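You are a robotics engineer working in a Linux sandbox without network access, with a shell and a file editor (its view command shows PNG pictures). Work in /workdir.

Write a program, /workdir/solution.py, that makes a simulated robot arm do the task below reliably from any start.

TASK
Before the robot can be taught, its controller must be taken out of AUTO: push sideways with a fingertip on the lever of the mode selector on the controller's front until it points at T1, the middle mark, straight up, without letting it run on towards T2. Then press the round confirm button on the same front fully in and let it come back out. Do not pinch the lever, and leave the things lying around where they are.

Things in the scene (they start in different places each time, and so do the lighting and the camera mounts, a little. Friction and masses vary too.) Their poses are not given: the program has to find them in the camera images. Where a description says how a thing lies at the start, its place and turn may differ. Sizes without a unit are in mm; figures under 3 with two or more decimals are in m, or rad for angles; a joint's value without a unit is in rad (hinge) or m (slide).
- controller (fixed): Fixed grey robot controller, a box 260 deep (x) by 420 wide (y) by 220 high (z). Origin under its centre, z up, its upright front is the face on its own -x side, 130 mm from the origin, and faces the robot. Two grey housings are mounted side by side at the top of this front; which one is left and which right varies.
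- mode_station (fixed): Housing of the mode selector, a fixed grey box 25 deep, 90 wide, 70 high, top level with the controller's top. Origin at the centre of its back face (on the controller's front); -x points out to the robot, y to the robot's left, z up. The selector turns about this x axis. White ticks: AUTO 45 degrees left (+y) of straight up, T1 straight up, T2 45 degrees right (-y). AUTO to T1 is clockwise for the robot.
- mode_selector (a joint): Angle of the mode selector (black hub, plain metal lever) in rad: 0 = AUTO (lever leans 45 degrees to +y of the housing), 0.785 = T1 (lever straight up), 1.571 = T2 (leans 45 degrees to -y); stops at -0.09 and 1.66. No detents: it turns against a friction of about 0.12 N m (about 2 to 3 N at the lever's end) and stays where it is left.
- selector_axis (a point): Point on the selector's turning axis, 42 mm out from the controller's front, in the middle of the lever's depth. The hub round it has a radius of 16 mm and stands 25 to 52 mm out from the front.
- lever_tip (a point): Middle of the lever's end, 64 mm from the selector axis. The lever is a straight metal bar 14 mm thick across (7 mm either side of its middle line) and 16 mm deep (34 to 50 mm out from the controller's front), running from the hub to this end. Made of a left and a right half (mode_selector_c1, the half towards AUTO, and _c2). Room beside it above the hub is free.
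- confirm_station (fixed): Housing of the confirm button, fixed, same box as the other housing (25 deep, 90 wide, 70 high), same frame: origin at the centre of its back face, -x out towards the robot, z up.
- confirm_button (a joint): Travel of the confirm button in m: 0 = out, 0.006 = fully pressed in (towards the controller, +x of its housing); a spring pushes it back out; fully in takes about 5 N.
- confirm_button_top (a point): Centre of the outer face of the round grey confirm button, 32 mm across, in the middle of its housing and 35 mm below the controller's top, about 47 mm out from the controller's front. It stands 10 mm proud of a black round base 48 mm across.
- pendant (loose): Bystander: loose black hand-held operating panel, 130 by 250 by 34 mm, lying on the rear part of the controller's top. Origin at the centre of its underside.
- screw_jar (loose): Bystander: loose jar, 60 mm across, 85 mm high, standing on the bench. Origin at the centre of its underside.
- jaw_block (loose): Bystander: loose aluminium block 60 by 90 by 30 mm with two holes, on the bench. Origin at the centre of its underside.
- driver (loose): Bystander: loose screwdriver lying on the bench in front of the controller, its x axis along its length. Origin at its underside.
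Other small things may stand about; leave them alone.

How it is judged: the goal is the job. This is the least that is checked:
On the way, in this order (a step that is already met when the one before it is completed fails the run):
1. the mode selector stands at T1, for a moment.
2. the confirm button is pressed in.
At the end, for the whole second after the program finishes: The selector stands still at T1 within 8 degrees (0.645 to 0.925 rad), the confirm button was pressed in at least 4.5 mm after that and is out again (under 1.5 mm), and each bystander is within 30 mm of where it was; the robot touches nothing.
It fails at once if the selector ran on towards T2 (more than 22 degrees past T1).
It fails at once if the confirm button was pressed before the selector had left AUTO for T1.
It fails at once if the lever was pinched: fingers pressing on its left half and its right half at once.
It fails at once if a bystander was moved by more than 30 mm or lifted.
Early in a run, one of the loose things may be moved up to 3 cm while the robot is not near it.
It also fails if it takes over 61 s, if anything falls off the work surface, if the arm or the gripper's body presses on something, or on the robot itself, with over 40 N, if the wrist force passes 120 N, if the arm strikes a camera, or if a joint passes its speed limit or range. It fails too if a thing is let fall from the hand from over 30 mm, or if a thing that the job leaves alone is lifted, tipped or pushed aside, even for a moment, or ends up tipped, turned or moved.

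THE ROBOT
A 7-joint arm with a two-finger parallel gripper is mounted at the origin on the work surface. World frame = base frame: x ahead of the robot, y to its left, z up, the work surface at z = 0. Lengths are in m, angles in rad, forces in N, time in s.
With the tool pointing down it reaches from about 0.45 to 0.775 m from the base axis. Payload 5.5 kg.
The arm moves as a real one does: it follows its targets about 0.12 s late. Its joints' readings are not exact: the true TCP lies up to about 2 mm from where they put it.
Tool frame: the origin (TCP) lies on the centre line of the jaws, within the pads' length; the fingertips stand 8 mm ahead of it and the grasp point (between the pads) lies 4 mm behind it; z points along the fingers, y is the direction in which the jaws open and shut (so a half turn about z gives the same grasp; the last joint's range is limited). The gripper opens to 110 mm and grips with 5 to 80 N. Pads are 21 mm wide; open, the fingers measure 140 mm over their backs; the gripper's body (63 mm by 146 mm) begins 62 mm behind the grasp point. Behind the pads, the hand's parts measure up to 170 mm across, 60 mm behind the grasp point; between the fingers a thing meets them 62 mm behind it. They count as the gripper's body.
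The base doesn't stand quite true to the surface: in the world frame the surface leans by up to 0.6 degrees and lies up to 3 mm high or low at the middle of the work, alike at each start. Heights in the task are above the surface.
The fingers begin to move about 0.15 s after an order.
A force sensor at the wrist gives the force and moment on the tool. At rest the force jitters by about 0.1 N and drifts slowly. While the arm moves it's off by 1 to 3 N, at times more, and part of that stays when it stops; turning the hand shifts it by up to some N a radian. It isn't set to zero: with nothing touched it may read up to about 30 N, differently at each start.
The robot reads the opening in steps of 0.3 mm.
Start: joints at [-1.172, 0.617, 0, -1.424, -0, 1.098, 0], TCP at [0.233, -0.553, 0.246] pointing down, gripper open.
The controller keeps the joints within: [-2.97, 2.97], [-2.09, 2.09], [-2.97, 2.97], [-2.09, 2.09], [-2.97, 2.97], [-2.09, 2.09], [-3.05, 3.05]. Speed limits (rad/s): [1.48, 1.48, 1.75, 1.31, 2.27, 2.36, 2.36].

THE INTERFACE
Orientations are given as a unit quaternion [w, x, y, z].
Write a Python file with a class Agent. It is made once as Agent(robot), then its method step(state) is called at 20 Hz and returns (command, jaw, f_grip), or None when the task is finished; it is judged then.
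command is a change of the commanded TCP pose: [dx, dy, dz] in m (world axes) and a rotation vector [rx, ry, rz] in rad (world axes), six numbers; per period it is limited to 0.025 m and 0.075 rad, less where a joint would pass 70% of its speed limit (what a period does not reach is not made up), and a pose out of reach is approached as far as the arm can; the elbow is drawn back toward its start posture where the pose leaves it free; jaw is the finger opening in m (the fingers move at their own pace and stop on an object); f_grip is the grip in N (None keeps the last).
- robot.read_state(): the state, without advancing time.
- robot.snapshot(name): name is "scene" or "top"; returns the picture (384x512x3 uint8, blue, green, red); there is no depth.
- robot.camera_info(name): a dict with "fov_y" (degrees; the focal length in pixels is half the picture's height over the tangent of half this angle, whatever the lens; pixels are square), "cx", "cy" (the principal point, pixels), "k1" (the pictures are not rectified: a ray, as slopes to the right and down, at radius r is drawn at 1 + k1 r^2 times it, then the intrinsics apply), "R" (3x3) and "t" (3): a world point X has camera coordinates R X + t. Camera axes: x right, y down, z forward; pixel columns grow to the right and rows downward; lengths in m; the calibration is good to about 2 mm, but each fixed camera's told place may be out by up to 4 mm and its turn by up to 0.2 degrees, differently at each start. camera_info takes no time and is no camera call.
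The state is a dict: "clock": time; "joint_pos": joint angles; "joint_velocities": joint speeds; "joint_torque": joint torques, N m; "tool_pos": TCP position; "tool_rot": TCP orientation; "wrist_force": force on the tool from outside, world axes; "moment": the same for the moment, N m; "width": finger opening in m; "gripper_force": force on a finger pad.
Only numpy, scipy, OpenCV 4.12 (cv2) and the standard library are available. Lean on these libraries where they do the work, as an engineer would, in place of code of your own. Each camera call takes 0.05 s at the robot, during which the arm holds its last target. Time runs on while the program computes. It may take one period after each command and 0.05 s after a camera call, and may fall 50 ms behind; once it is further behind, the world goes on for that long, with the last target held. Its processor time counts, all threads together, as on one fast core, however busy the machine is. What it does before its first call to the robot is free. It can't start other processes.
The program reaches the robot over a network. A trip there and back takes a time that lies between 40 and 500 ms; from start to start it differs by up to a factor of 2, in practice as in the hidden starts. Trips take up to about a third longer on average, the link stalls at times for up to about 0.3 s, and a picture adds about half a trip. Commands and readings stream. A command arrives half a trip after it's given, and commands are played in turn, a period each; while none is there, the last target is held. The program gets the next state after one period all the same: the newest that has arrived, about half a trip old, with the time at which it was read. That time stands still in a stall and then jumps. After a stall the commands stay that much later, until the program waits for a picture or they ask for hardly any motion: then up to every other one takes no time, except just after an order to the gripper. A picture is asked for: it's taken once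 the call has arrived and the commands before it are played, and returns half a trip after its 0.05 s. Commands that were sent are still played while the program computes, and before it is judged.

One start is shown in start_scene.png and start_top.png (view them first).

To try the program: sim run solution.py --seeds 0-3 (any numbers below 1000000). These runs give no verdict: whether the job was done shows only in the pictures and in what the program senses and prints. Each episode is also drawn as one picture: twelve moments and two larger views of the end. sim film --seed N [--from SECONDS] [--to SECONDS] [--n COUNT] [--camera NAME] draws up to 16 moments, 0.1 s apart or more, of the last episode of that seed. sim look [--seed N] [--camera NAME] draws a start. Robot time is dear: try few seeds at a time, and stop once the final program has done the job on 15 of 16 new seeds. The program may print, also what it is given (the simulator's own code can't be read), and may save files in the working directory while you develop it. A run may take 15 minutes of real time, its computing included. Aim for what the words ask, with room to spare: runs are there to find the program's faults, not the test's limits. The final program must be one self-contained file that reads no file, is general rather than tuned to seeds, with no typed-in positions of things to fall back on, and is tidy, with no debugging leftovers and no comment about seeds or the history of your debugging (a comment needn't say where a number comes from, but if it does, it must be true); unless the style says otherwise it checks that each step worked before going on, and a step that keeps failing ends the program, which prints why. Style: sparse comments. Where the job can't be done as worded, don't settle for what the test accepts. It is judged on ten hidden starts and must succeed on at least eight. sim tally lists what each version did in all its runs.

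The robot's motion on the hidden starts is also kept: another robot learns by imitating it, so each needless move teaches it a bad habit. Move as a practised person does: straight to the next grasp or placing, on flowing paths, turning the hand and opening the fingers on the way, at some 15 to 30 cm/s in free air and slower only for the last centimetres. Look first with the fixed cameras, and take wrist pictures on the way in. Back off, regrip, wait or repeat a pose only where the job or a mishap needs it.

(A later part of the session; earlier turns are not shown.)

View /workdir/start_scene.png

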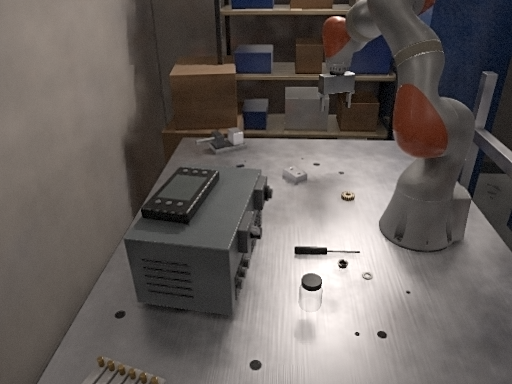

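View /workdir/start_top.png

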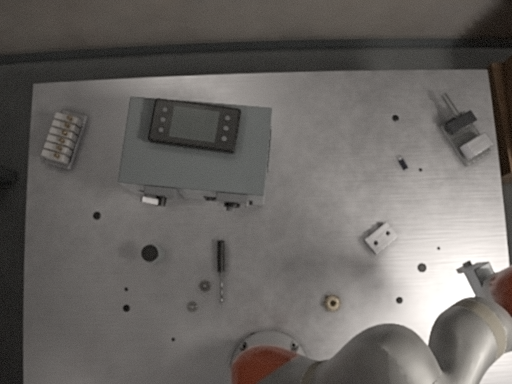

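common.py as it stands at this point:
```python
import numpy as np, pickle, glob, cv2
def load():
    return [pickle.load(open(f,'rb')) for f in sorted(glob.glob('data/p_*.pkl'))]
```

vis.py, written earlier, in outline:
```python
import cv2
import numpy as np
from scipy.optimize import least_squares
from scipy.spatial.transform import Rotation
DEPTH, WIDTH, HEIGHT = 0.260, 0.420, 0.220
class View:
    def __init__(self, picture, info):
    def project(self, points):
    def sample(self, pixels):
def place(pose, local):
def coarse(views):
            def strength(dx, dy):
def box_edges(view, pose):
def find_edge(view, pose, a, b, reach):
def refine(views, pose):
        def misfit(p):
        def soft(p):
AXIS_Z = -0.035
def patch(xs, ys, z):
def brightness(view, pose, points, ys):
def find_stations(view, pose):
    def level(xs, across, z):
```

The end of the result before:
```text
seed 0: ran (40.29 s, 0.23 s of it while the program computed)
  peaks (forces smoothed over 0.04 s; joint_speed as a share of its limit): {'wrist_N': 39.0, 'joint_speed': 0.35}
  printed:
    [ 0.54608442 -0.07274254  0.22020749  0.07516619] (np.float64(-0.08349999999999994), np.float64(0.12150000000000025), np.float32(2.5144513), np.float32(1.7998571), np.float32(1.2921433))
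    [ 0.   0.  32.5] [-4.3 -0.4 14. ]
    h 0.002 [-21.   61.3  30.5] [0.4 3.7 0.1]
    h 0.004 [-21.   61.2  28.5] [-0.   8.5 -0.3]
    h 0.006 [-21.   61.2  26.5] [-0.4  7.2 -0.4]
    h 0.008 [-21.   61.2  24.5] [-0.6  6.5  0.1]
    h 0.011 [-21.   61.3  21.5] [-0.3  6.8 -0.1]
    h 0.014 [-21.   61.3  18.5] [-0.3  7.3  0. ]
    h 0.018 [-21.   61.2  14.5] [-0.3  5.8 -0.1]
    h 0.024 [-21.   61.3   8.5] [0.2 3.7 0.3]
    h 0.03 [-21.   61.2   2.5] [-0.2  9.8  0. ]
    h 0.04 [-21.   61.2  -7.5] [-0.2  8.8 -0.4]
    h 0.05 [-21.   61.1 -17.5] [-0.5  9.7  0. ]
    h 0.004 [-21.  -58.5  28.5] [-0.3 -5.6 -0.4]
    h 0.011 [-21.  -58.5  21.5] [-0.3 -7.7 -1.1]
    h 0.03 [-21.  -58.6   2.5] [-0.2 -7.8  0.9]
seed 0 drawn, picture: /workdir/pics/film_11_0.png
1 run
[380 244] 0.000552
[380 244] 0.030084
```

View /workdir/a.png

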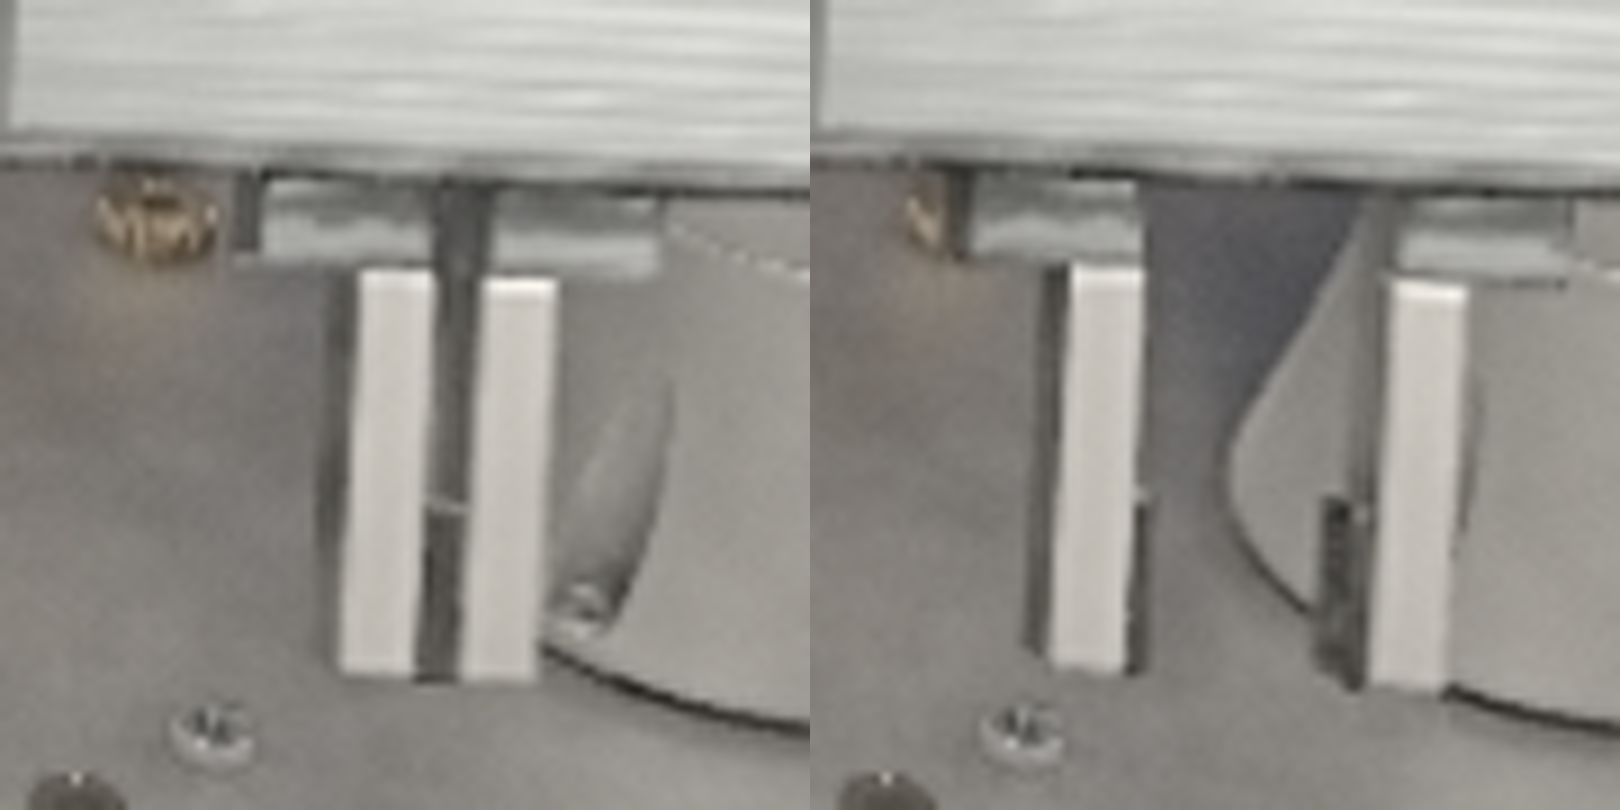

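```bash
cd /workdir; cat > t4.py <<'E'
from common import *; from vis import *
def wire(V,p,y,ang,im,o,s):
    def dr(l,c):
        u=(V.project(place(p,np.array(l)+[0,y,AXIS_Z]))-o+.5)*s-.5
        cv2.polylines(im,[(u*16).astype('int32')],True,c,1,cv2.LINE_AA,4)
    t=np.linspace(0,6.28,20)
    dr(np.c_[0*t-.052,.016*np.cos(t),.016*np.sin(t)],(0,255,0))
    d=np.array([0,np.sin(ang),np.cos(ang)]);n=np.array([0,np.cos(ang),-np.sin(ang)])
    dr([d*.064+n*a+[-x,0,0] for a,x in((.007,.034),(.007,.05),(-.007,.05),(-.007,.034))],(0,0,255))
    dr([[-x,.045,z] for z,x in((.035,0),(.035,.025),(-.035,.025),(-.035,0))],(255,0,0))
def tile(V,p,y,ang,pic):
    c=V.project(place(p,[-.03,y+.01,-.025])).astype(int);o=c-20
    a=pic[o[1]:o[1]+40,o[0]:o[0]+40].astype(float);a=np.clip(a*230/np.percentile(a,98),0,255).astype('uint8')
    im=cv2.resize(a,None,fx=10,fy=10,interpolation=cv2.INTER_CUBIC);wire(V,p,y,ang,im,o,10);return im
T=[]
for d in load():
    V=[View(d[n],d[n+'_info']) for n in ('top','scene')]
    p,q=refine(V,coarse(V)[0][1]);st=find_stations(V[0],p)
    T.append(np.vstack([tile(V[i],p,st[0],.785,d[n]) for i,n in enumerate(('top','scene'))]))
for f in sorted(glob.glob('data/e_*'))[-2:]:
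    d=pickle.load(open(f,'rb'))
    V=[View(d['pics'][0][n],d['info'][n]) for n in ('top','scene')]
    p,q=refine(V,coarse(V)[0][1]);st=find_stations(V[0],p)
    T.append(np.vstack([tile(V[i],p,st[0],0,d['pics'][-1][n]) for i,n in enumerate(('top','scene'))]))
cv2.imwrite('a.png',np.vstack([np.hstack(T[:5]),np.hstack(T[5:])]))
E
python3 t4.py
```

View /workdir/a.png

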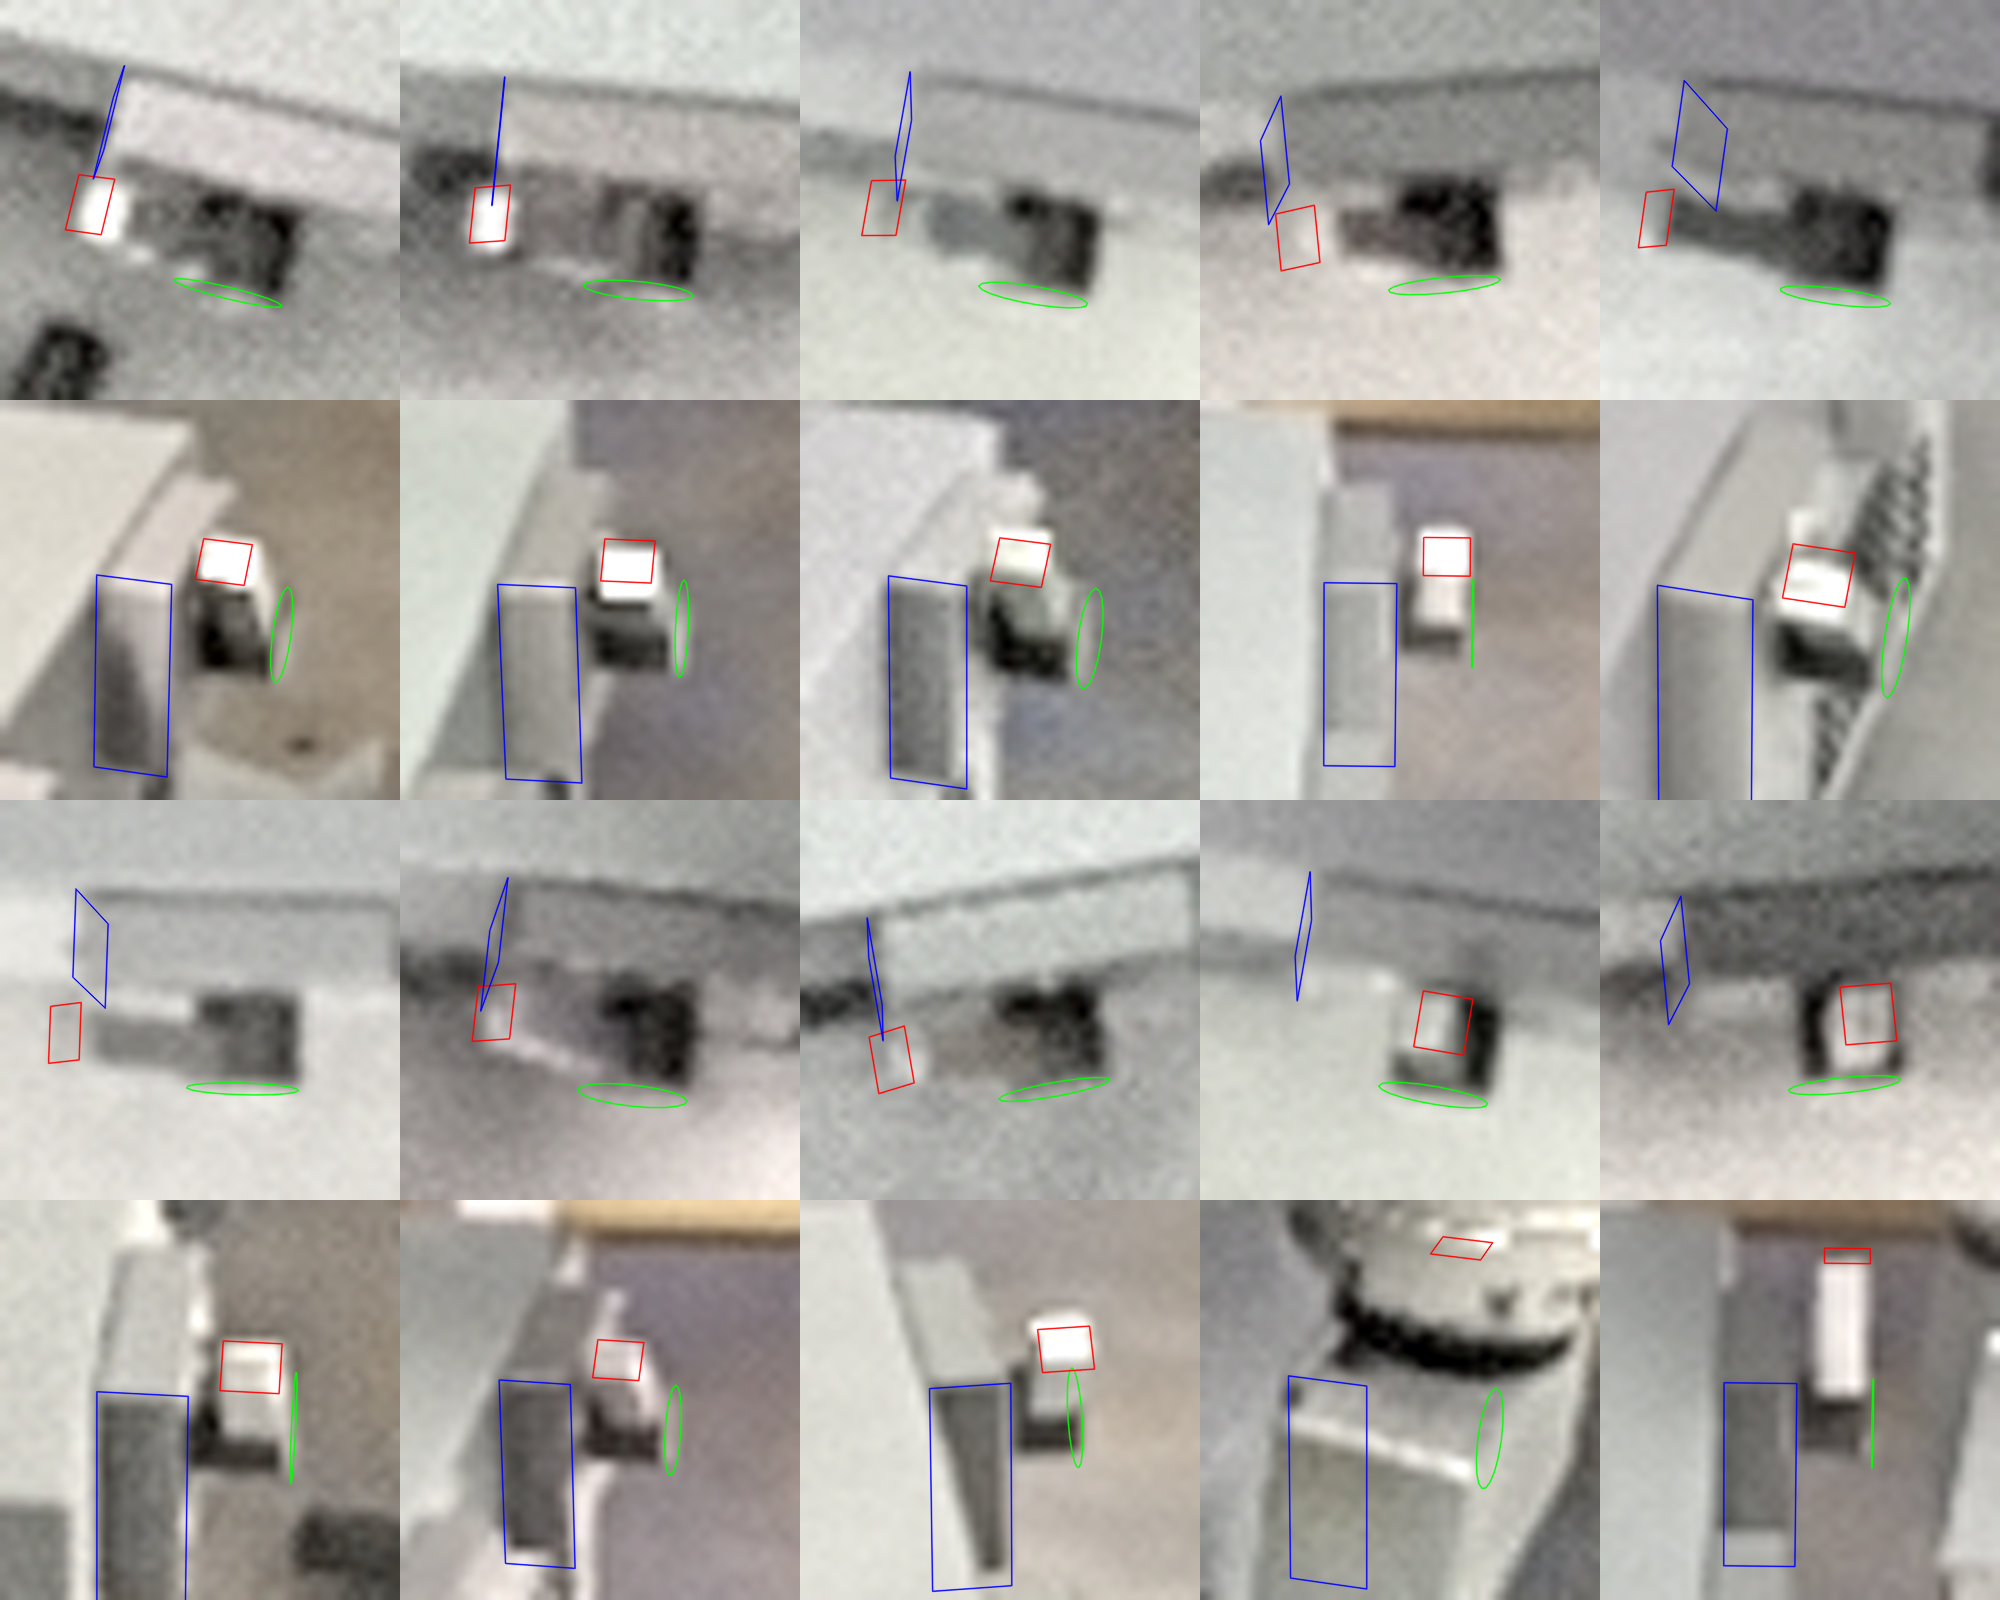

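```bash
cd /workdir; cat > solution.py <<'E'
"""Turn the controller's mode selector from AUTO to T1 with a fingertip, then press confirm.

The controller's frame has its origin in the middle of the top front edge: x into the box, y left, z up.
A pose is (x, y, z, yaw) of such a frame. The lever's lean is its angle from upright, positive towards AUTO.
"""
import cv2
import numpy as np
from scipy.interpolate import BSpline
from scipy.optimize import least_squares
from scipy.spatial.transform import Rotation

DT = 0.05

DEPTH, WIDTH, HEIGHT = 0.260, 0.420, 0.220
HOUSING_OUT, HOUSING_HALF, AXIS_DROP = 0.025, 0.045, 0.035
HUB_RADIUS, HUB_OUT = 0.016, 0.052
LEVER_LENGTH, LEVER_HALF, LEVER_OUT = 0.064, 0.007, (0.034, 0.050)
BUTTON_OUT, BUTTON_TRAVEL = 0.047, 0.006
AUTO = np.pi / 4

TIP_AHEAD, FINGER_BACK, FINGER_EDGE = 0.008, 0.015, 0.0105
SHOULDER, WRIST_TO_TCP, WRIST_NEAREST = np.array([0, 0, 0.36]), 0.276, 0.422

FREE_SPEED, PUSH_SPEED, PRESS_SPEED, ACCELERATION = 0.28, 0.05, 0.025, 0.6
PUSH_OUT, PUSH_HEIGHT, PUSH_SLOPE, PUSH_GAP, OVER_LEVER = 0.046, 0.052, 1.4, 0.012, 0.085
PRESS_GAP, PRESS_TILT = 0.012, np.radians(15)
TOUCH_FORCE, BOTTOM_FORCE, BUMP_FORCE = 0.9, 8.0, 15.0
LEAN_TOLERANCE = np.radians(5)
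TRIES = 3


class Failure(Exception):
    pass


def turn(yaw, vectors):
    c, s = np.cos(yaw), np.sin(yaw)
    return np.asarray(vectors, float) @ np.array([[c, s, 0], [-s, c, 0], [0, 0, 1]])


def place(pose, local):
    return turn(pose[3], local) + pose[:3]


def to_local(pose, world):
    return turn(-pose[3], world - pose[:3])


def station_pose(pose, y):
    return np.append(place(pose, [0, y, -AXIS_DROP]), pose[3])


class View:
    """A picture with its camera model; shift takes up the error in the told camera pose."""

    def __init__(self, picture, info, shift=(0.0, 0.0)):
        self.image = picture.astype(np.float32) + 12
        self.R, self.t = np.asarray(info["R"], float), np.asarray(info["t"], float)
        self.focal = 0.5 * picture.shape[0] / np.tan(np.radians(info["fov_y"]) / 2)
        self.centre = np.array([info["cx"], info["cy"]])
        self.k1 = info["k1"]
        self.eye = -self.R.T @ self.t
        self.shift = np.array(shift)

    def project(self, points):
        cam = points @ self.R.T + self.t
        ray = cam[..., :2] / cam[..., 2:]
        ray = ray * (1 + self.k1 * np.sum(ray ** 2, -1, keepdims=True))
        return ray * self.focal + self.centre + self.shift

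    def sample(self, pixels):
        values = cv2.remap(self.image, pixels.astype(np.float32), None, cv2.INTER_CUBIC,
                           borderMode=cv2.BORDER_REPLICATE)
        return np.maximum(values, 1)


def edge_strength(image, dx, dy):
    slope = cv2.blur(cv2.Sobel(image, cv2.CV_32F, dx, dy), (1 + 10 * dy, 1 + 10 * dx))
    slope = np.sqrt(cv2.transform(slope * slope, np.ones((1, 3)) / 3)) / 4
    return cv2.dilate(slope / (slope + 0.08), np.ones((1 + 2 * dy, 1 + 2 * dx)))


def search_controller(views):
    """Slide the outline of the top face over all views, each warped into that face's plane."""
    cell, middle = 0.004, np.array([0.68, 0, HEIGHT])
    xs, ys = np.arange(-0.40, 0.40, cell), np.arange(-0.56, 0.56, cell)
    grid = np.stack(np.meshgrid(xs, ys, [0.0], indexing="ij"), -1)[:, :, 0]
    flats = [np.log(view.sample(view.project(grid + middle))) for view in views]
    rows, cols = round(DEPTH / cell), round(WIDTH / cell)
    best_score, best = -1, None
    for yaw in np.radians(np.arange(-33, 33.1, 1.5)):
        where = ((turn(yaw, grid)[..., 1::-1] - [ys[0], xs[0]]) / cell).astype(np.float32)
        turned = [cv2.remap(flat, where, None, cv2.INTER_LINEAR, borderMode=cv2.BORDER_REPLICATE) for flat in flats]
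        across = cv2.blur(sum(edge_strength(t, 0, 1) for t in turned), (cols, 1), anchor=(0, 0))[:, :-cols]
        along = cv2.blur(sum(edge_strength(t, 1, 0) for t in turned), (1, rows), anchor=(0, 0))[:-rows]
        score = across[:-rows] + across[rows:] + along[:, :-cols] + along[:, cols:]
        i, j = np.unravel_index(score.argmax(), score.shape)
        if score[i, j] > best_score:
            best_score, best = score[i, j], np.append(middle + turn(yaw, [xs[i], ys[j] + WIDTH / 2, 0]), yaw)
    return best


def box_edges(view, pose):
    top = np.array([[0, -0.5, 0], [0, 0.5, 0], [1, 0.5, 0], [1, -0.5, 0]]) * [DEPTH, WIDTH, 0]
    edges = list(zip(top, np.roll(top, -1, 0)))
    if to_local(pose, view.eye)[1] > WIDTH:
        edges += [(corner, corner - [0, 0, 0.9 * HEIGHT]) for corner in top[1:3]]
    return edges


def find_edge(view, pose, a, b, reach):
    """For pieces of the model edge a-b: their middles, the image normal, the edge's place along it, a weight."""
    ends = view.project(place(pose, [a, b]))
    length = np.linalg.norm(ends[1] - ends[0])
    normal = (ends[1] - ends[0])[::-1] * [1, -1] / length
    pieces = max(2, int(length / 10))
    local = a + np.linspace(0.04, 0.96, pieces * 8)[:, None] * (b - a)
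    pixels = view.project(place(pose, local))
    offsets = np.arange(-reach - 0.5, reach + 0.51, 0.125)
    profile = view.sample(pixels[:, None] + offsets[:, None] * normal).reshape(pieces, 8, -1, 3).mean(1)
    profile /= profile.mean(1, keepdims=True)
    slope = np.sqrt(np.mean((profile[:, 8:] - profile[:, :-8]) ** 2, -1))
    peak, height = slope.argmax(1), slope.max(1)
    weight = height / (height + 0.04) * (peak > 0) * (peak < slope.shape[1] - 1)
    seen = pixels.reshape(pieces, 8, 2).mean(1) @ normal + offsets[4:-4][peak]
    return local.reshape(pieces, 8, 3).mean(1), np.tile(normal, (pieces, 1)), seen, weight


def fit_controller(views, pose):
    """Fit pose, edge bevel and each view's shift to the box's edges. Also gives the share of edge that fits."""
    def misfit(params, found):
        errors = []
        for view, shift, (local, normal, seen, weight) in zip(views, params[5:].reshape(-1, 2), found):
            view.shift = shift
            inward = 1.0 * np.isclose(local, [0, -WIDTH / 2, -HEIGHT]) - np.isclose(local, [DEPTH, WIDTH / 2, 0])
            pixels = view.project(place(params[:4], local + params[4] * inward))
            errors.append(weight * (np.sum(pixels * normal, 1) - seen) / 0.4)
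        return np.concatenate(errors)

    def cost(params, found):
        errors = misfit(params, found)
        priors = np.r_[(params[2] - HEIGHT) / 0.002, params[4] / 0.002, params[5:]]
        return np.r_[np.sign(errors) * np.sqrt(np.log1p(errors ** 2)), priors]

    params = np.r_[pose, np.zeros(1 + 2 * len(views))]
    scale = np.r_[0.003, 0.003, 0.003, 0.01, 0.003, np.ones(2 * len(views))]
    for reach in (4, 2.5, 1.5):
        found = []
        for view in views:
            edges = [find_edge(view, params[:4], a, b, reach) for a, b in box_edges(view, params[:4])]
            found.append([np.concatenate(column) for column in zip(*edges)])
        params = least_squares(cost, params, x_scale=scale, ftol=1e-5, args=(found,)).x
        errors = misfit(params, found)
    weight = np.concatenate([columns[3] for columns in found])
    return params[:4], np.mean((np.abs(errors) < 1.5 * weight) & (weight > 0.3))


def find_stations(view, pose):
    """Places along the front of the black hub and the button's black base, seen from above, and the weaker score."""
    ys = np.arange(HOUSING_HALF - WIDTH / 2, WIDTH / 2 - HOUSING_HALF, 0.0005)

    def level(outs, across, height):
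        patch = np.array([[-out, y, height] for out in outs for y in across]) / 1000 - [0, 0, AXIS_DROP]
        points = place(pose, patch + np.outer(ys, [0, 1, 0])[:, None])
        return np.log(view.sample(view.project(points)).mean((1, 2)))

    def all_of(*contrasts):
        return np.mean(contrasts, 0) + np.min(contrasts, 0)

    # Patches are in mm from a station's axis. At AUTO the lever hides the hub's left half.
    middle, hub_right, hub_out, base_out = range(-20, 21, 5), (-12, -8, -4), range(30, 49, 3), (29, 31, 33)
    lid, base_top = level((10, 18), middle, 35), level(base_out, middle, 20)
    hub = all_of(level(hub_out, (-19, -22), 0) - level(hub_out, (-13, -10), 5),
                 level(hub_out[4:], (-19, -22), 0) - level(hub_out[4:], (-13, -10), 5),
                 level((56, 59), hub_right, 5) - level((45, 48), hub_right, 10),
                 lid - level(hub_out[:3], hub_right, 10))
    base = all_of(level(base_out, (27, 30), 0) - level(base_out, (21, 18, 15), 10),
                  level(base_out, (-27, -30), 0) - level(base_out, (-21, -18, -15), 10),
                  level((43, 46), middle, 10) - base_top,
                  lid - base_top)
    both = np.where(np.abs(ys[:, None] - ys) > 2 * HOUSING_HALF, hub[:, None] + base, -np.inf)
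    i, j = np.unravel_index(both.argmax(), both.shape)
    return ys[i], ys[j], min(hub[i], base[j])


def selector_faces(lean, eye):
    """Convex faces of the mode station in its own frame, in the order in which they cover each other."""
    def ring(out):
        angles = np.linspace(0, 2 * np.pi, 16, endpoint=False)
        return np.c_[np.full(16, -out), HUB_RADIUS * np.cos(angles), HUB_RADIUS * np.sin(angles)]

    along, side = np.array([0, np.sin(lean), np.cos(lean)]), np.array([0, np.cos(lean), -np.sin(lean)])
    lever = np.array([[[r * along + s * LEVER_HALF * side - [out, 0, 0] for out in LEVER_OUT] for s in (1, -1)]
                      for r in (0.9 * HUB_RADIUS, LEVER_LENGTH)])
    housing = np.array([[[[-out, s * HOUSING_HALF, z * AXIS_DROP] for out in (0, HOUSING_OUT)] for s in (1, -1)]
                        for z in (-1, 1)])
    faces = [housing[1], housing[:, :, 1], np.r_[ring(HOUSING_OUT), ring(HUB_OUT)],
             lever[:, 0 if eye @ side > 0 else 1], lever[:, :, 1], lever[1], ring(HUB_OUT)]
    return [face.reshape(-1, 3) for face in faces]


class SelectorMatch:
    """Compares a picture from above with drawings of the selector in which each face has a colour of its own."""
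    ZOOM = 4

    def __init__(self, view, station, span):
        self.view, self.station = view, station
        window = view.project(place(station, [[-out, y, 0.02] for out in (0.018, 0.062) for y in span]))
        self.corner = np.floor(window.min(0)).astype(int) - 2
        self.size = np.ceil(window.max(0)).astype(int) + 3 - self.corner
        mask = np.zeros(self.size[::-1], np.uint8)
        cv2.fillConvexPoly(mask, cv2.convexHull(np.round(window - self.corner).astype(np.int32)), 1)
        self.rows, self.cols = np.nonzero(mask)
        self.colours = view.image[self.rows + self.corner[1], self.cols + self.corner[0]]
        self.ground = np.c_[np.ones(len(self.rows)), self.rows / 10, self.cols / 10]

    def misfit(self, lean, shift=(0.0, 0.0)):
        station = np.append(place(self.station, [*shift, 0]), self.station[3])
        faces = selector_faces(lean, to_local(station, self.view.eye))
        labels = np.zeros(self.size[::-1] * self.ZOOM, np.uint8)
        for label, face in enumerate(faces, 1):
            outline = (self.view.project(place(station, face)) - self.corner + 0.5) * self.ZOOM - 0.5
            cv2.fillConvexPoly(labels, cv2.convexHull(np.round(outline * 16).astype(np.int32)), label, shift=4)
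        cover = np.eye(len(faces) + 1, dtype=np.float32)[:, 1:][labels]
        cover = cv2.GaussianBlur(cv2.resize(cover, None, fx=1 / self.ZOOM, fy=1 / self.ZOOM,
                                            interpolation=cv2.INTER_AREA), (5, 5), 0.6)[self.rows, self.cols]
        basis = np.c_[cover, self.ground * (1 - cover.sum(1, keepdims=True))]
        colours = np.linalg.lstsq(basis, self.colours, rcond=1e-3)[0]
        self.dbg = basis @ colours, colours
        return np.mean((basis @ colours - self.colours) ** 2)
E
cat > t5.py <<'E'
from common import *; from solution import *; import time
from scipy.optimize import minimize
np.set_printoptions(suppress=True,precision=2,linewidth=150)
cv2.setNumThreads(1)
T=[]
def show(m):
    o=[]
    for v in (m.colours,m.dbg[0]):
        a=np.zeros((30,50,3));a[m.rows,m.cols]=v*230/m.colours.max();o.append(cv2.resize(np.clip(a,0,255).astype('uint8'),None,fx=8,fy=8,interpolation=cv2.INTER_CUBIC))
    return np.vstack(o)
def fit(m,l0):
    r=minimize(lambda x:m.misfit(np.radians(x[0]),x[1:]/1000),[l0,0,0],method='Nelder-Mead',options=dict(initial_simplex=np.array([l0,0,0])+np.r_[[[0,0,0]],np.diag([3,1.5,1.5])],xatol=.2,fatol=1))
    m.misfit(np.radians(r.x[0]),r.x[1:]/1000);return r
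for d in load():
    V=[View(d[n],d[n+'_info']) for n in ('top','scene')]
    p,q=fit_controller(V,search_controller(V));st=find_stations(V[0],p)
    m=SelectorMatch(V[0],station_pose(p,st[0]),(-.035,.062));t=time.process_time();r=fit(m,45)
    print(p*1e3,round(q,2),V[0].shift,V[1].shift,np.array(st)*[1e3,1e3,1],r.x,round(r.fun),r.nfev,round(time.process_time()-t,2));T.append(show(m))
for f in sorted(glob.glob('data/e_*'))[-2:]:
    d=pickle.load(open(f,'rb'))
    V=[View(d['pics'][0][n],d['info'][n]) for n in ('top','scene')]
    p,q=fit_controller(V,search_controller(V));st=find_stations(V[0],p)
    for k in (3,4,5):
        m=SelectorMatch(View(d['pics'][k]['top'],d['info']['top'],V[0].shift),station_pose(p,st[0]),(-.035,.062));r=fit(m,0);print(r.x,r.fun)
    T.append(show(m));print(np.array([m.misfit(np.radians(a),r.x[1:]/1000) for a in range(-20,50,3)]).round())
cv2.imwrite('a.png',np.vstack([np.hstack(T[:5]),np.hstack(T[5:])]))
E
python3 t5.py
```

View /workdir/a.png

```text
[ 507.27   30.58  218.24 -221.98] 0.78 [1.38 0.17] [-0.26 -0.61] [-119.5   100.      1.69] [39.62 -0.73  0.02] 46 60 0.05
[576.21  67.37 217.03 -85.39] 0.72 [ 1.33 -1.72] [1.26 1.3 ] [-98.5  113.5    1.24] [45.73 -0.99 -1.35] 55 56 0.04
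[ 579.83   99.96  219.34 -191.67] 0.75 [0.47 0.35] [-0.34 -0.91] [-125.     96.5     1.56] [38.29 -0.24 -0.31] 52 53 0.04
[546.18 -73.3  220.5   74.99] 0.81 [-0.37 -1.59] [1.63 0.67] [-83.5  121.5    1.75] [40.24  0.09 -1.09] 57 44 0.03
[ 561.03  148.86  218.48 -115.71] 0.73 [1.16 0.3 ] [-0.6 -1.5] [ 98.   -87.     1.83] [45.88  0.17  2.11] 37 41 0.03
[515.38  43.34 218.33  -3.8 ] 0.76 [0.71 0.43] [-0.52 -0.47] [ 108.5  -121.5     1.42] [44.22 -0.89  0.19] 35 44 0.03
[ 605.32  -46.11  218.9  -110.35] 0.71 [ 0.76 -0.32] [ 0.12 -0.75] [-99.5  99.5   1.6] [42.47  1.67 -1.18] 85 40 0.03
[492.01  84.25 219.51 196.65] 0.85 [ 0.71 -1.18] [0.98 1.05] [-104.    118.5     1.66] [40.01  0.27 -0.21] 69 53 0.04
[17.7   3.69 -0.34] 86.92587189158417
[15.01  3.55 -0.19] 90.78159527067444
[17.02  3.52 -0.37] 82.61713689886858
[235. 261. 253. 183. 132. 189. 254. 216. 158. 107.  97.  89.  83.  83.  90. 102. 115. 131. 146. 164. 181. 198. 212. 223.]
[ 2.66 -0.4  -3.17] 40.750565473645565
[ 0.83  0.24 -3.83] 64.70026990373425
[ 2.85  0.27 -3.33] 42.320796639878246
[120. 113. 104.  93.  77.  65.  54.  47.  45.  71.  98. 108.  91.  93. 125. 143. 140. 140. 141. 142. 143. 143. 144. 145.]
```

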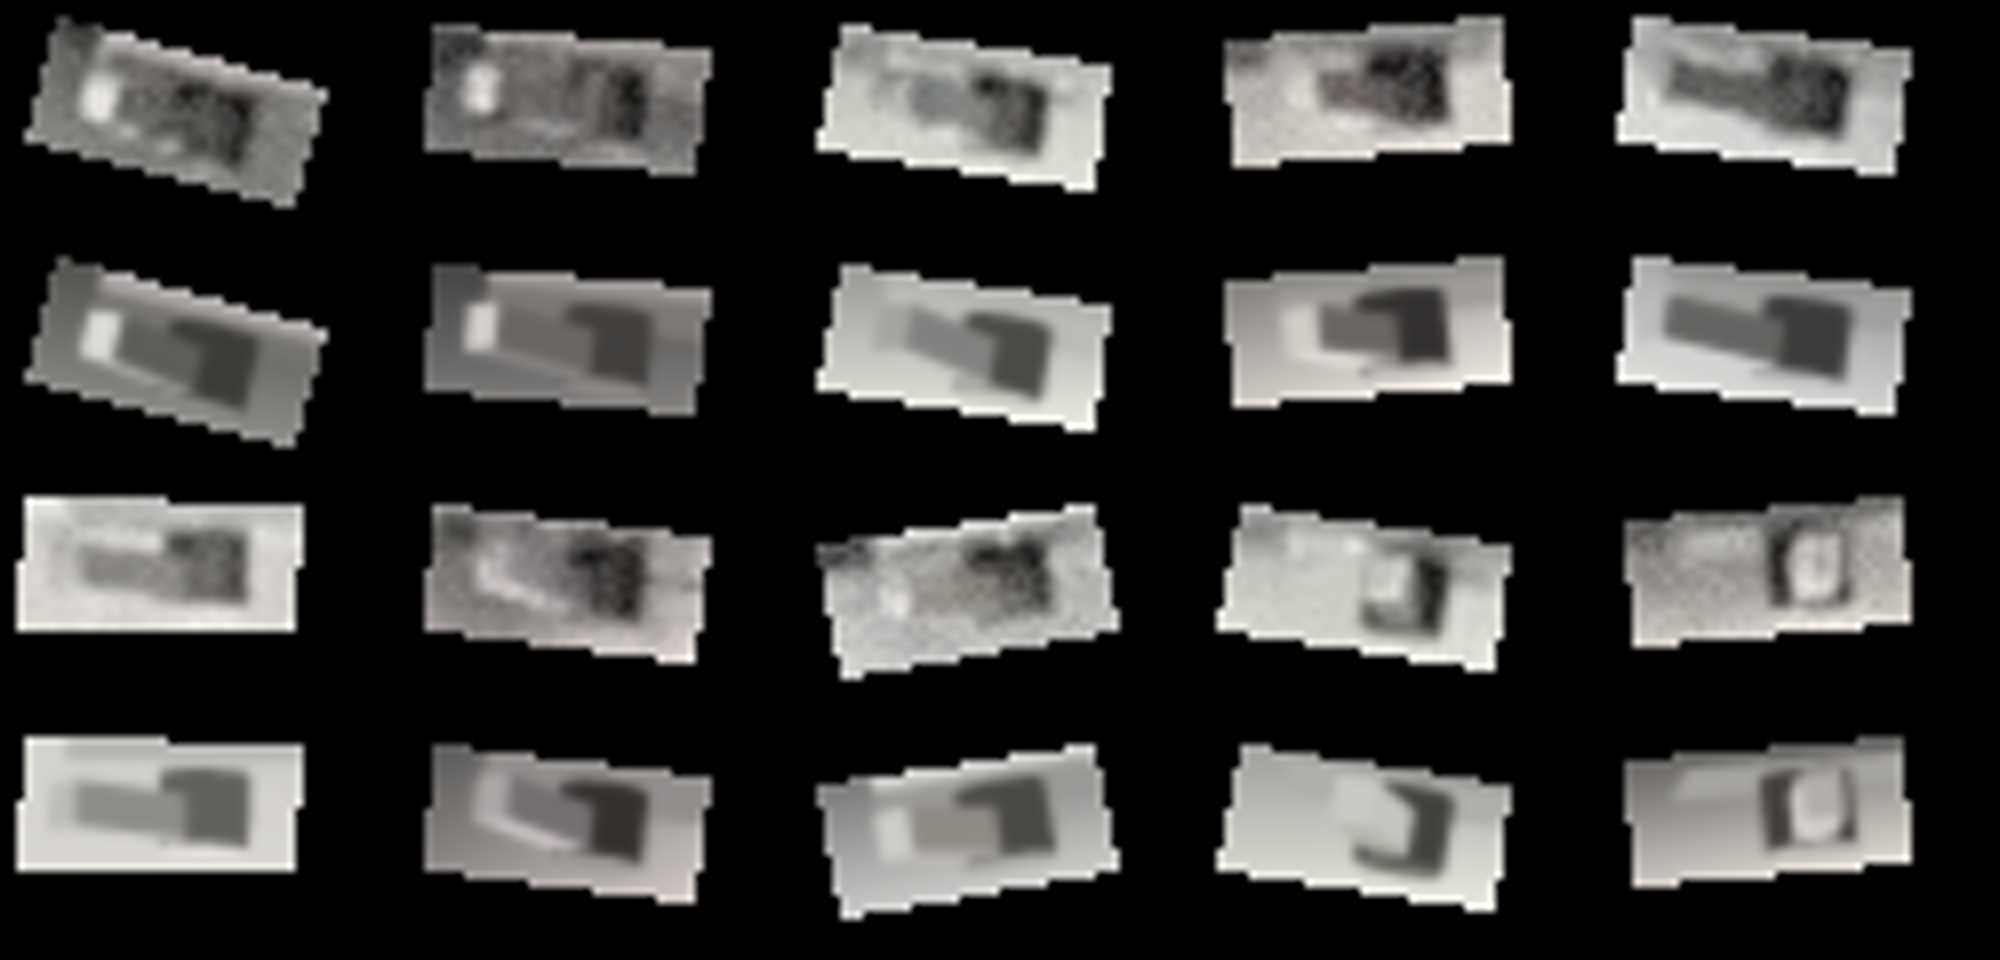

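```bash
cd /workdir; cp solution.py part1.py; cat > part2.py <<'E'


def lean_at_start(view, station):
    """The lever's lean near AUTO and the station's corrected pose."""
    match = SelectorMatch(view, station, (-0.035, 0.062))
    steps = np.diag([0.05, 0.0015, 0.0015])
    fit = minimize(lambda p: match.misfit(p[0], p[1:]), [AUTO, 0, 0], method="Nelder-Mead",
                   options={"initial_simplex": [AUTO, 0, 0] + np.r_[[[0, 0, 0]], steps], "maxfev": 60})
    return fit.x[0], np.append(place(station, [*fit.x[1:], 0]), station[3])


def lean_now(view, station):
    return 0.0


def hand(yaw, tilt=0.0):
    """Fingers down, tilted towards the controller, jaws moving along its front."""
    return Rotation.from_euler("ZY", [yaw, np.pi - tilt])


def lever_corner(lean):
    """How far the lever's end reaches sideways from the axis."""
    return LEVER_LENGTH * np.sin(lean) + LEVER_HALF * np.cos(lean)


def push_height(y):
    """Fingertip height with the finger's back at y from the axis.

    The finger climbs a little faster than the lever's corner: on a flatter path friction would lock the two.
    """
    ys = np.linspace(LEVER_HALF, max(y, LEVER_HALF), 40)
    slope = np.minimum(np.tan(np.arcsin(np.minimum((ys + 0.007) / LEVER_LENGTH, 0.99))), PUSH_SLOPE)
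    return PUSH_HEIGHT - trapezoid(slope, ys)


def find_touch(samples):
    """Where the force steps up in a list of (place, force), or None."""
    if len(samples) < 6:
        return None
    places, forces = np.array(samples).T
    k = min(range(3, len(forces) - 1), key=lambda k: k * forces[:k].var() + (len(forces) - k) * forces[k:].var())
    if k < len(forces) - 2 and np.median(forces[k:]) - np.median(forces[:k]) > TOUCH_FORCE:
        return places[k - 1:k + 1].mean()
    return None


def timed_path(points):
    """Positions, one per period, on a smooth curve within the polygon of points, and the share of it done."""
    degree = min(2, len(points) - 1)
    knots = np.r_[[0] * degree, np.linspace(0, 1, len(points) - degree + 1), [1] * degree]
    curve = BSpline(knots, points, degree)(np.linspace(0, 1, 400))
    chords = np.diff(curve, axis=0)
    lengths = np.linalg.norm(chords, axis=1) + 1e-12
    bend = np.linalg.norm(np.diff(chords / lengths[:, None], axis=0), axis=1) / lengths[1:]
    allowed = np.r_[0, np.minimum(FREE_SPEED ** 2, ACCELERATION / (bend + 1e-6)), 0]
    along = np.r_[0, np.cumsum(lengths)]
    speed = np.sqrt(np.min(allowed + 2 * ACCELERATION * np.abs(along[:, None] - along), axis=1))
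    times = np.r_[0, np.cumsum(2 * lengths / (speed[1:] + speed[:-1]))]
    ticks = np.linspace(0, times[-1], int(np.ceil(times[-1] / DT)) + 1)[1:]
    done = CubicHermiteSpline(times, along, speed)(ticks)
    return np.column_stack([np.interp(done, along, axis) for axis in curve.T]), done / along[-1]


class Agent:
    def __init__(self, robot):
        self.robot = robot
        self.job = self.run()

    def step(self, state):
        self.state = state
        try:
            return next(self.job), 0.0, GRIP
        except StopIteration:
            return None
        except Failure as reason:
            print("Stopped:", reason)
            return None

    def run(self):
        self.target = np.array(self.state["tool_pos"], float)
        self.rotation = Rotation.from_quat(self.state["tool_rot"], scalar_first=True)
        self.rest_force = np.array(self.state["wrist_force"], float)
        lean = self.locate()
        for attempt in range(TRIES):
            side = 1 if lean > 0 else -1
            yield from self.go_to_lever(side, abs(lean), self.way_from_button() if attempt else self.way_in())
            yield from self.push_lever(side, abs(lean))
            yield from self.go_to_button(side)
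            lean = lean_now(self.look("top", self.top_shift), self.selector)
            print(f"Lever seen {np.degrees(lean):+.1f} degrees from T1")
            if abs(lean) < LEAN_TOLERANCE:
                break
        else:
            raise Failure("the lever would not come to rest at T1")
        for _ in range(TRIES):
            if (yield from self.press_button()):
                return
        raise Failure("the confirm button did not go fully in and come back out")

    def look(self, camera, shift=(0.0, 0.0)):
        return View(self.robot.snapshot(camera), self.robot.camera_info(camera), shift)

    def locate(self):
        """Find both stations; gives the lever's lean."""
        for _ in range(TRIES):
            views = [self.look("top"), self.look("scene")]
            pose, edge_share = fit_controller(views, search_controller(views))
            selector_y, button_y, contrast = find_stations(views[0], pose)
            if edge_share > 0.4 and contrast > 0.4:
                break
        else:
            raise Failure("the controller and its two stations were not found in the pictures")
        self.top_shift = views[0].shift
        self.button = station_pose(pose, button_y)
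        lean, self.selector = lean_at_start(views[0], station_pose(pose, selector_y))
        return lean

    def force(self):
        return self.state["wrist_force"] - self.rest_force

    def move(self, target, rotation=None):
        rotation = self.rotation if rotation is None else rotation
        command = np.r_[target - self.target, (rotation * self.rotation.inv()).as_rotvec()]
        self.target, self.rotation = target, rotation
        return command

    def travel(self, points, rotation):
        """Move through free air, turning on the way. On a bump, back out the way it came and give up."""
        start, swing = self.rotation, (rotation * self.rotation.inv()).as_rotvec()
        trail = []
        for point, done in zip(*timed_path(np.vstack([self.target, points]))):
            if len(trail) > 10 and np.linalg.norm(self.force()) > BUMP_FORCE:
                for pose in trail[:-21:-1]:
                    yield self.move(*pose)
                raise Failure("the hand bumped into something")
            trail.append((self.target, self.rotation))
            yield self.move(point, Rotation.from_rotvec(swing * done) * start)

    def by_lever(self, y, height, out=PUSH_OUT):
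        """TCP position of the upright hand with its fingertips at this height above the selector's axis."""
        return place(self.selector, [-out, y, height + TIP_AHEAD])

    def way_in(self):
        """A point that bends the path outwards where a straight one would pass too near the arm's base."""
        goal = self.by_lever(0, OVER_LEVER)
        middle = (self.target[:2] + goal[:2]) / 2
        return np.append(middle * max(1, EASY_REACH / np.linalg.norm(middle)), goal[2])

    def way_from_button(self):
        return np.append(self.target[:2], self.by_lever(0, OVER_LEVER)[2])

    def go_to_lever(self, side, lean, via):
        back = lever_corner(lean) + PUSH_GAP
        y = back + FINGER_BACK
        points = [via]
        if side * to_local(self.selector, via)[1] < 0:
            points.append(self.by_lever(side * (y - 0.05), OVER_LEVER))
        points += [self.by_lever(side * (y + 0.01), OVER_LEVER), self.by_lever(side * y, push_height(back))]
        yield from self.travel(points, hand(self.selector[3]))
        if self.state["width"] > 0.003:
            raise Failure("the fingers did not shut")

    def push_lever(self, side, lean):
        """Push the lever upright with the back of one finger. Where it is first felt tells how far to go."""
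        corner = lever_corner(lean)
        resistance = turn(self.selector[3], [0, side * np.cos(lean), -np.sin(lean)])
        lead = np.clip((corner - LEVER_HALF) / 2, 0.003, 0.02)
        y = start = corner + PUSH_GAP
        end = min(LEVER_HALF, corner - PUSH_GAP)
        samples, speed, touch = [], 0.0, None
        deadline = self.state["clock"] + PATIENCE
        while y > end + 1e-5 and np.linalg.norm(self.force()) < BUMP_FORCE and self.state["clock"] < deadline:
            _, at, height = to_local(self.selector, self.state["tool_pos"]) * [1, side, 1] - [0, FINGER_BACK, TIP_AHEAD]
            pushing = at < start - 0.0002 and abs(height - push_height(at)) < 0.003
            if pushing and at > corner - 0.018:
                samples.append((at, self.force() @ resistance))
                touch = find_touch(samples)
                if touch is not None:
                    end = LEVER_HALF + TOUCH_TRUST * (touch - corner)
            speed = min(speed + 0.015, PUSH_SPEED, np.sqrt(0.2 * max(y - end, 0)))
            slope = (push_height(y - 0.001) - push_height(y)) / 0.001
            limit = end if touch is not None else max(end, (at if pushing else start) - lead)
            y = min(y, max(y - speed * DT / np.hypot(1, slope), limit))
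            yield self.move(self.by_lever(side * (y + FINGER_BACK), push_height(y)))
        self.dbg = dict(touch=touch, corner=corner, end=y, samples=samples)

    def by_button(self, gap, tilt, y=0.0, height=0.0):
        """TCP position with the fingertips' leading edge this far before the button."""
        edge = hand(self.button[3], tilt).apply([-FINGER_EDGE, 0, TIP_AHEAD])
        return place(self.button, [-BUTTON_OUT - gap, y, height]) - edge

    def go_to_button(self, side):
        # Tilting brings the wrist nearer the shoulder; tilt as far as the elbow's range allows.
        for tilt in np.linspace(PRESS_TILT, -PRESS_TILT / 3, 21):
            wrist = self.by_button(PRESS_GAP, tilt) - hand(self.button[3], tilt).apply([0, 0, WRIST_TO_TCP])
            if np.linalg.norm(wrist - SHOULDER) > WRIST_NEAREST:
                break
        self.tilt = tilt
        _, y, height = to_local(self.selector, self.target) - [0, 0, TIP_AHEAD]
        towards = np.sign(to_local(self.selector, self.button[:3])[1])
        if towards == side:
            points = [self.by_lever(y + side * 0.025, height)]
        else:
            points = [self.by_lever(y + side * 0.010, height), self.by_lever(y + side * 0.010, height, ROUND_LEVER),
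                      self.by_lever(-side * 0.03, height - 0.01, ROUND_LEVER)]
        points += [self.by_button(PRESS_GAP + 0.003, tilt, -towards * 0.07, 0.02), self.by_button(PRESS_GAP, tilt)]
        yield from self.travel(points, hand(self.button[3], tilt))

    def press_button(self):
        """Press to the stop and draw back; true if the full travel was felt and the button followed out."""
        inward = turn(self.button[3], [1, 0, 0])
        face = self.by_button(0, self.tilt)

        def feel():
            return (self.state["tool_pos"] - face) @ inward, -self.force() @ inward

        depth, last_free, unloaded, bottomed = -PRESS_GAP, -PRESS_GAP, [], False
        deadline = self.state["clock"] + PATIENCE
        while self.state["clock"] < deadline:
            at, force = feel()
            if len(unloaded) < 4 or force - np.median(unloaded[-8:]) < TOUCH_FORCE:
                last_free = at
                unloaded.append(force)
            force -= np.median(unloaded[-8:])
            bottomed = force > BOTTOM_FORCE and at - last_free > 0.9 * BUTTON_TRAVEL
            if bottomed or force > BUMP_FORCE or last_free > PRESS_GAP:
                break
            # The readings are late, so the target never runs past where the stop can be, except by a creep.
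            limit = max(last_free + BUTTON_TRAVEL, at + CREEP)
            depth = max(depth, min(depth + PRESS_SPEED * DT, limit))
            yield self.move(face + depth * inward)

        bottom, zero, spring = at, np.median(unloaded[-8:]), []
        deadline = self.state["clock"] + PATIENCE
        speed = 0.0
        while at > 0.003 - PRESS_GAP and self.state["clock"] < deadline:
            speed = min(speed + 0.012, np.sqrt(0.3 * (depth + PRESS_GAP)))
            depth = max(depth - speed * DT, -PRESS_GAP)
            yield self.move(face + depth * inward)
            at, force = feel()
            if 0.3 < (bottom - at) / BUTTON_TRAVEL < 0.85:
                spring.append(force - zero)
        print(f"Button pressed {1000 * (bottom - last_free):.1f} mm", spring)
        return bottomed and (not spring or np.mean(spring) > TOUCH_FORCE / 2)
E
python3 - <<'E'
s=open('part1.py').read()
s=s.replace("from scipy.interpolate import BSpline\nfrom scipy.optimize import least_squares\n","from scipy.integrate import trapezoid\nfrom scipy.interpolate import BSpline, CubicHermiteSpline\nfrom scipy.optimize import least_squares, minimize\n")
s=s.replace("TRIES = 3\n","TRIES = 3\nGRIP, EASY_REACH, ROUND_LEVER, PATIENCE, TOUCH_TRUST, CREEP = 20.0, 0.53, 0.078, 8.0, 0.8, 0.0009\n")
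open('solution.py','w').write(s+open('part2.py').read())
E
cat > dev.py <<'E'

import pickle, time
Base=Agent
class Agent(Base):
    PROBE=True
    def __init__(s,robot):
        s.log=[];s.pics=[];s.truth={};s.tag='job';super().__init__(robot)
    def look(s,camera,shift=(0.,0.)):
        v=super().look(camera,shift);s.pics.append((camera,(v.image-12).astype('uint8'),s.tag));return v
    def step(s,st):
        c=super().step(st);s.log.append((s.tag,st,s.target.copy()))
        if c is None:
            pickle.dump(dict(log=s.log,pics=s.pics,truth=s.truth,dbg=getattr(s,'dbg',0),sel=s.selector,but=s.button,shift=s.top_shift,info={n:s.robot.camera_info(n) for n in('top','scene')}),open('data/r_%d.pkl'%time.time_ns(),'wb'))
        return c
    def probe(s,d,thr):
        for _ in range(6): yield s.move(s.target)
        f0=s.state['wrist_force'];d=turn(s.selector[3],d)
        for k in range(90):
            yield s.move(s.target+d*.0003)
            if (f0-s.state['wrist_force'])@d>thr: break
        q=to_local(s.selector,s.state['tool_pos'])
        yield s.move(s.state['tool_pos']-d*.002)
        return q
    def run(s):
        yield from super().run()
        print('job time',s.state['clock'],'tilt',round(np.degrees(s.tilt)),{k:v and round(v*1e3,1) for k,v in s.dbg.items() if k!='samples'})
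        if not s.PROBE: return
        s.tag='probe';H=hand(s.selector[3]);L=s.by_lever;stand=s.target.copy()
        yield from s.travel([s.way_from_button()+[0,0,.02],L(.07,.1,.024),L(.069,.1,.022),L(.069,.022,.022)],H)
        q=yield from s.probe([0,-1,0],1.5);off=q[1]-.060
        yield from s.travel([L(.07,.06,.03),L(.06,.056),L(off+.034,.056)],H)
        q=yield from s.probe([0,-1,0],.9);y=q[1]-.015-off-.007
        lean=np.degrees(y/(.064 if y>0 else .058))
        s.truth=dict(off=off,leans=[lean])
        print('TRUE axis offset %.1f mm, final lean %.1f deg, start corner %s'%(off*1e3,lean,s.dbg['touch'] and round((s.dbg['touch']-off)*1e3,1)))
        if not getattr(s,'MORE',0): return
        for a in (-7,7):
            a+=np.random.default_rng().uniform(-2,2);side=-np.sign(a);y=off+side*.022+.058*np.radians(a)
            if side<0: yield from s.travel([s.way_from_button()+[0,0,.02],L(-.045,.105),L(-.05,.105),L(-.05,.056)],H)
            yield from s.travel([L(y+side*.002,.056)],H);yield from s.travel([L(y,.056)],H)
            for _ in range(3): yield s.move(s.target)
            yield from s.go_to_button(int(side));s.look('top');s.truth['leans'].append(a)
E
(cat solution.py dev.py; echo "Agent.MORE=1") > run.py; sim run run.py --seeds 0-3
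```

```text
seed 0: ran (24.64 s, 0.28 s of it while the program computed)
  peaks (forces smoothed over 0.04 s; joint_speed as a share of its limit): {'wrist_N': 11.38, 'joint_speed': 0.5}
  printed:
    Lever seen +0.0 degrees from T1
    Button pressed 6.7 mm [np.float64(3.478223785643604), np.float64(2.046996195109152)]
    job time 8.7917 tilt 12 {'touch': np.float64(47.0), 'corner': np.float64(47.3), 'end': np.float64(6.8)}
    TRUE axis offset -1.2 mm, final lean 1.1 deg, start corner 48.2
seed 1: ran (25.71 s, 0.26 s of it while the program computed)
  peaks (forces smoothed over 0.04 s; joint_speed as a share of its limit): {'wrist_N': 12.29, 'joint_speed': 0.48}
  printed:
    Lever seen +0.0 degrees from T1
    Button pressed 6.5 mm [np.float64(3.238315652099452), np.float64(2.195233528546028)]
    job time 9.2333 tilt 15 {'touch': np.float64(40.4), 'corner': np.float64(45.0), 'end': np.float64(3.3)}
    TRUE axis offset -6.1 mm, final lean 2.8 deg, start corner 46.4
seed 2: ran (25.36 s, 0.25 s of it while the program computed)
  peaks (forces smoothed over 0.04 s; joint_speed as a share of its limit): {'wrist_N': 11.45, 'joint_speed': 0.47}
  printed:
    Lever seen +0.0 degrees from T1
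    Button pressed 7.0 mm [np.float64(2.966623310058529), np.float64(2.438309467778015)]
    job time 9.275 tilt 15 {'touch': np.float64(50.2), 'corner': np.float64(50.6), 'end': np.float64(6.7)}
    TRUE axis offset -1.3 mm, final lean 1.1 deg, start corner 51.6
seed 3: ran (24.68 s, 0.28 s of it while the program computed)
  peaks (forces smoothed over 0.04 s; joint_speed as a share of its limit): {'wrist_N': 14.54, 'joint_speed': 0.53}
  printed:
    Lever seen +0.0 degrees from T1
    Button pressed 6.8 mm [np.float64(2.8572685217573563), np.float64(1.7126348144918886)]
    job time 8.75 tilt 15 {'touch': np.float64(45.9), 'corner': np.float64(46.2), 'end': np.float64(6.7)}
    TRUE axis offset -1.9 mm, final lean 1.8 deg, start corner 47.8
seed 0 drawn, picture: /workdir/pics/film_15_0.png
seed 1 drawn, picture: /workdir/pics/film_15_1.png
seed 2 drawn, picture: /workdir/pics/film_15_2.png
seed 3 drawn, picture: /workdir/pics/film_15_3.png
4 run
```

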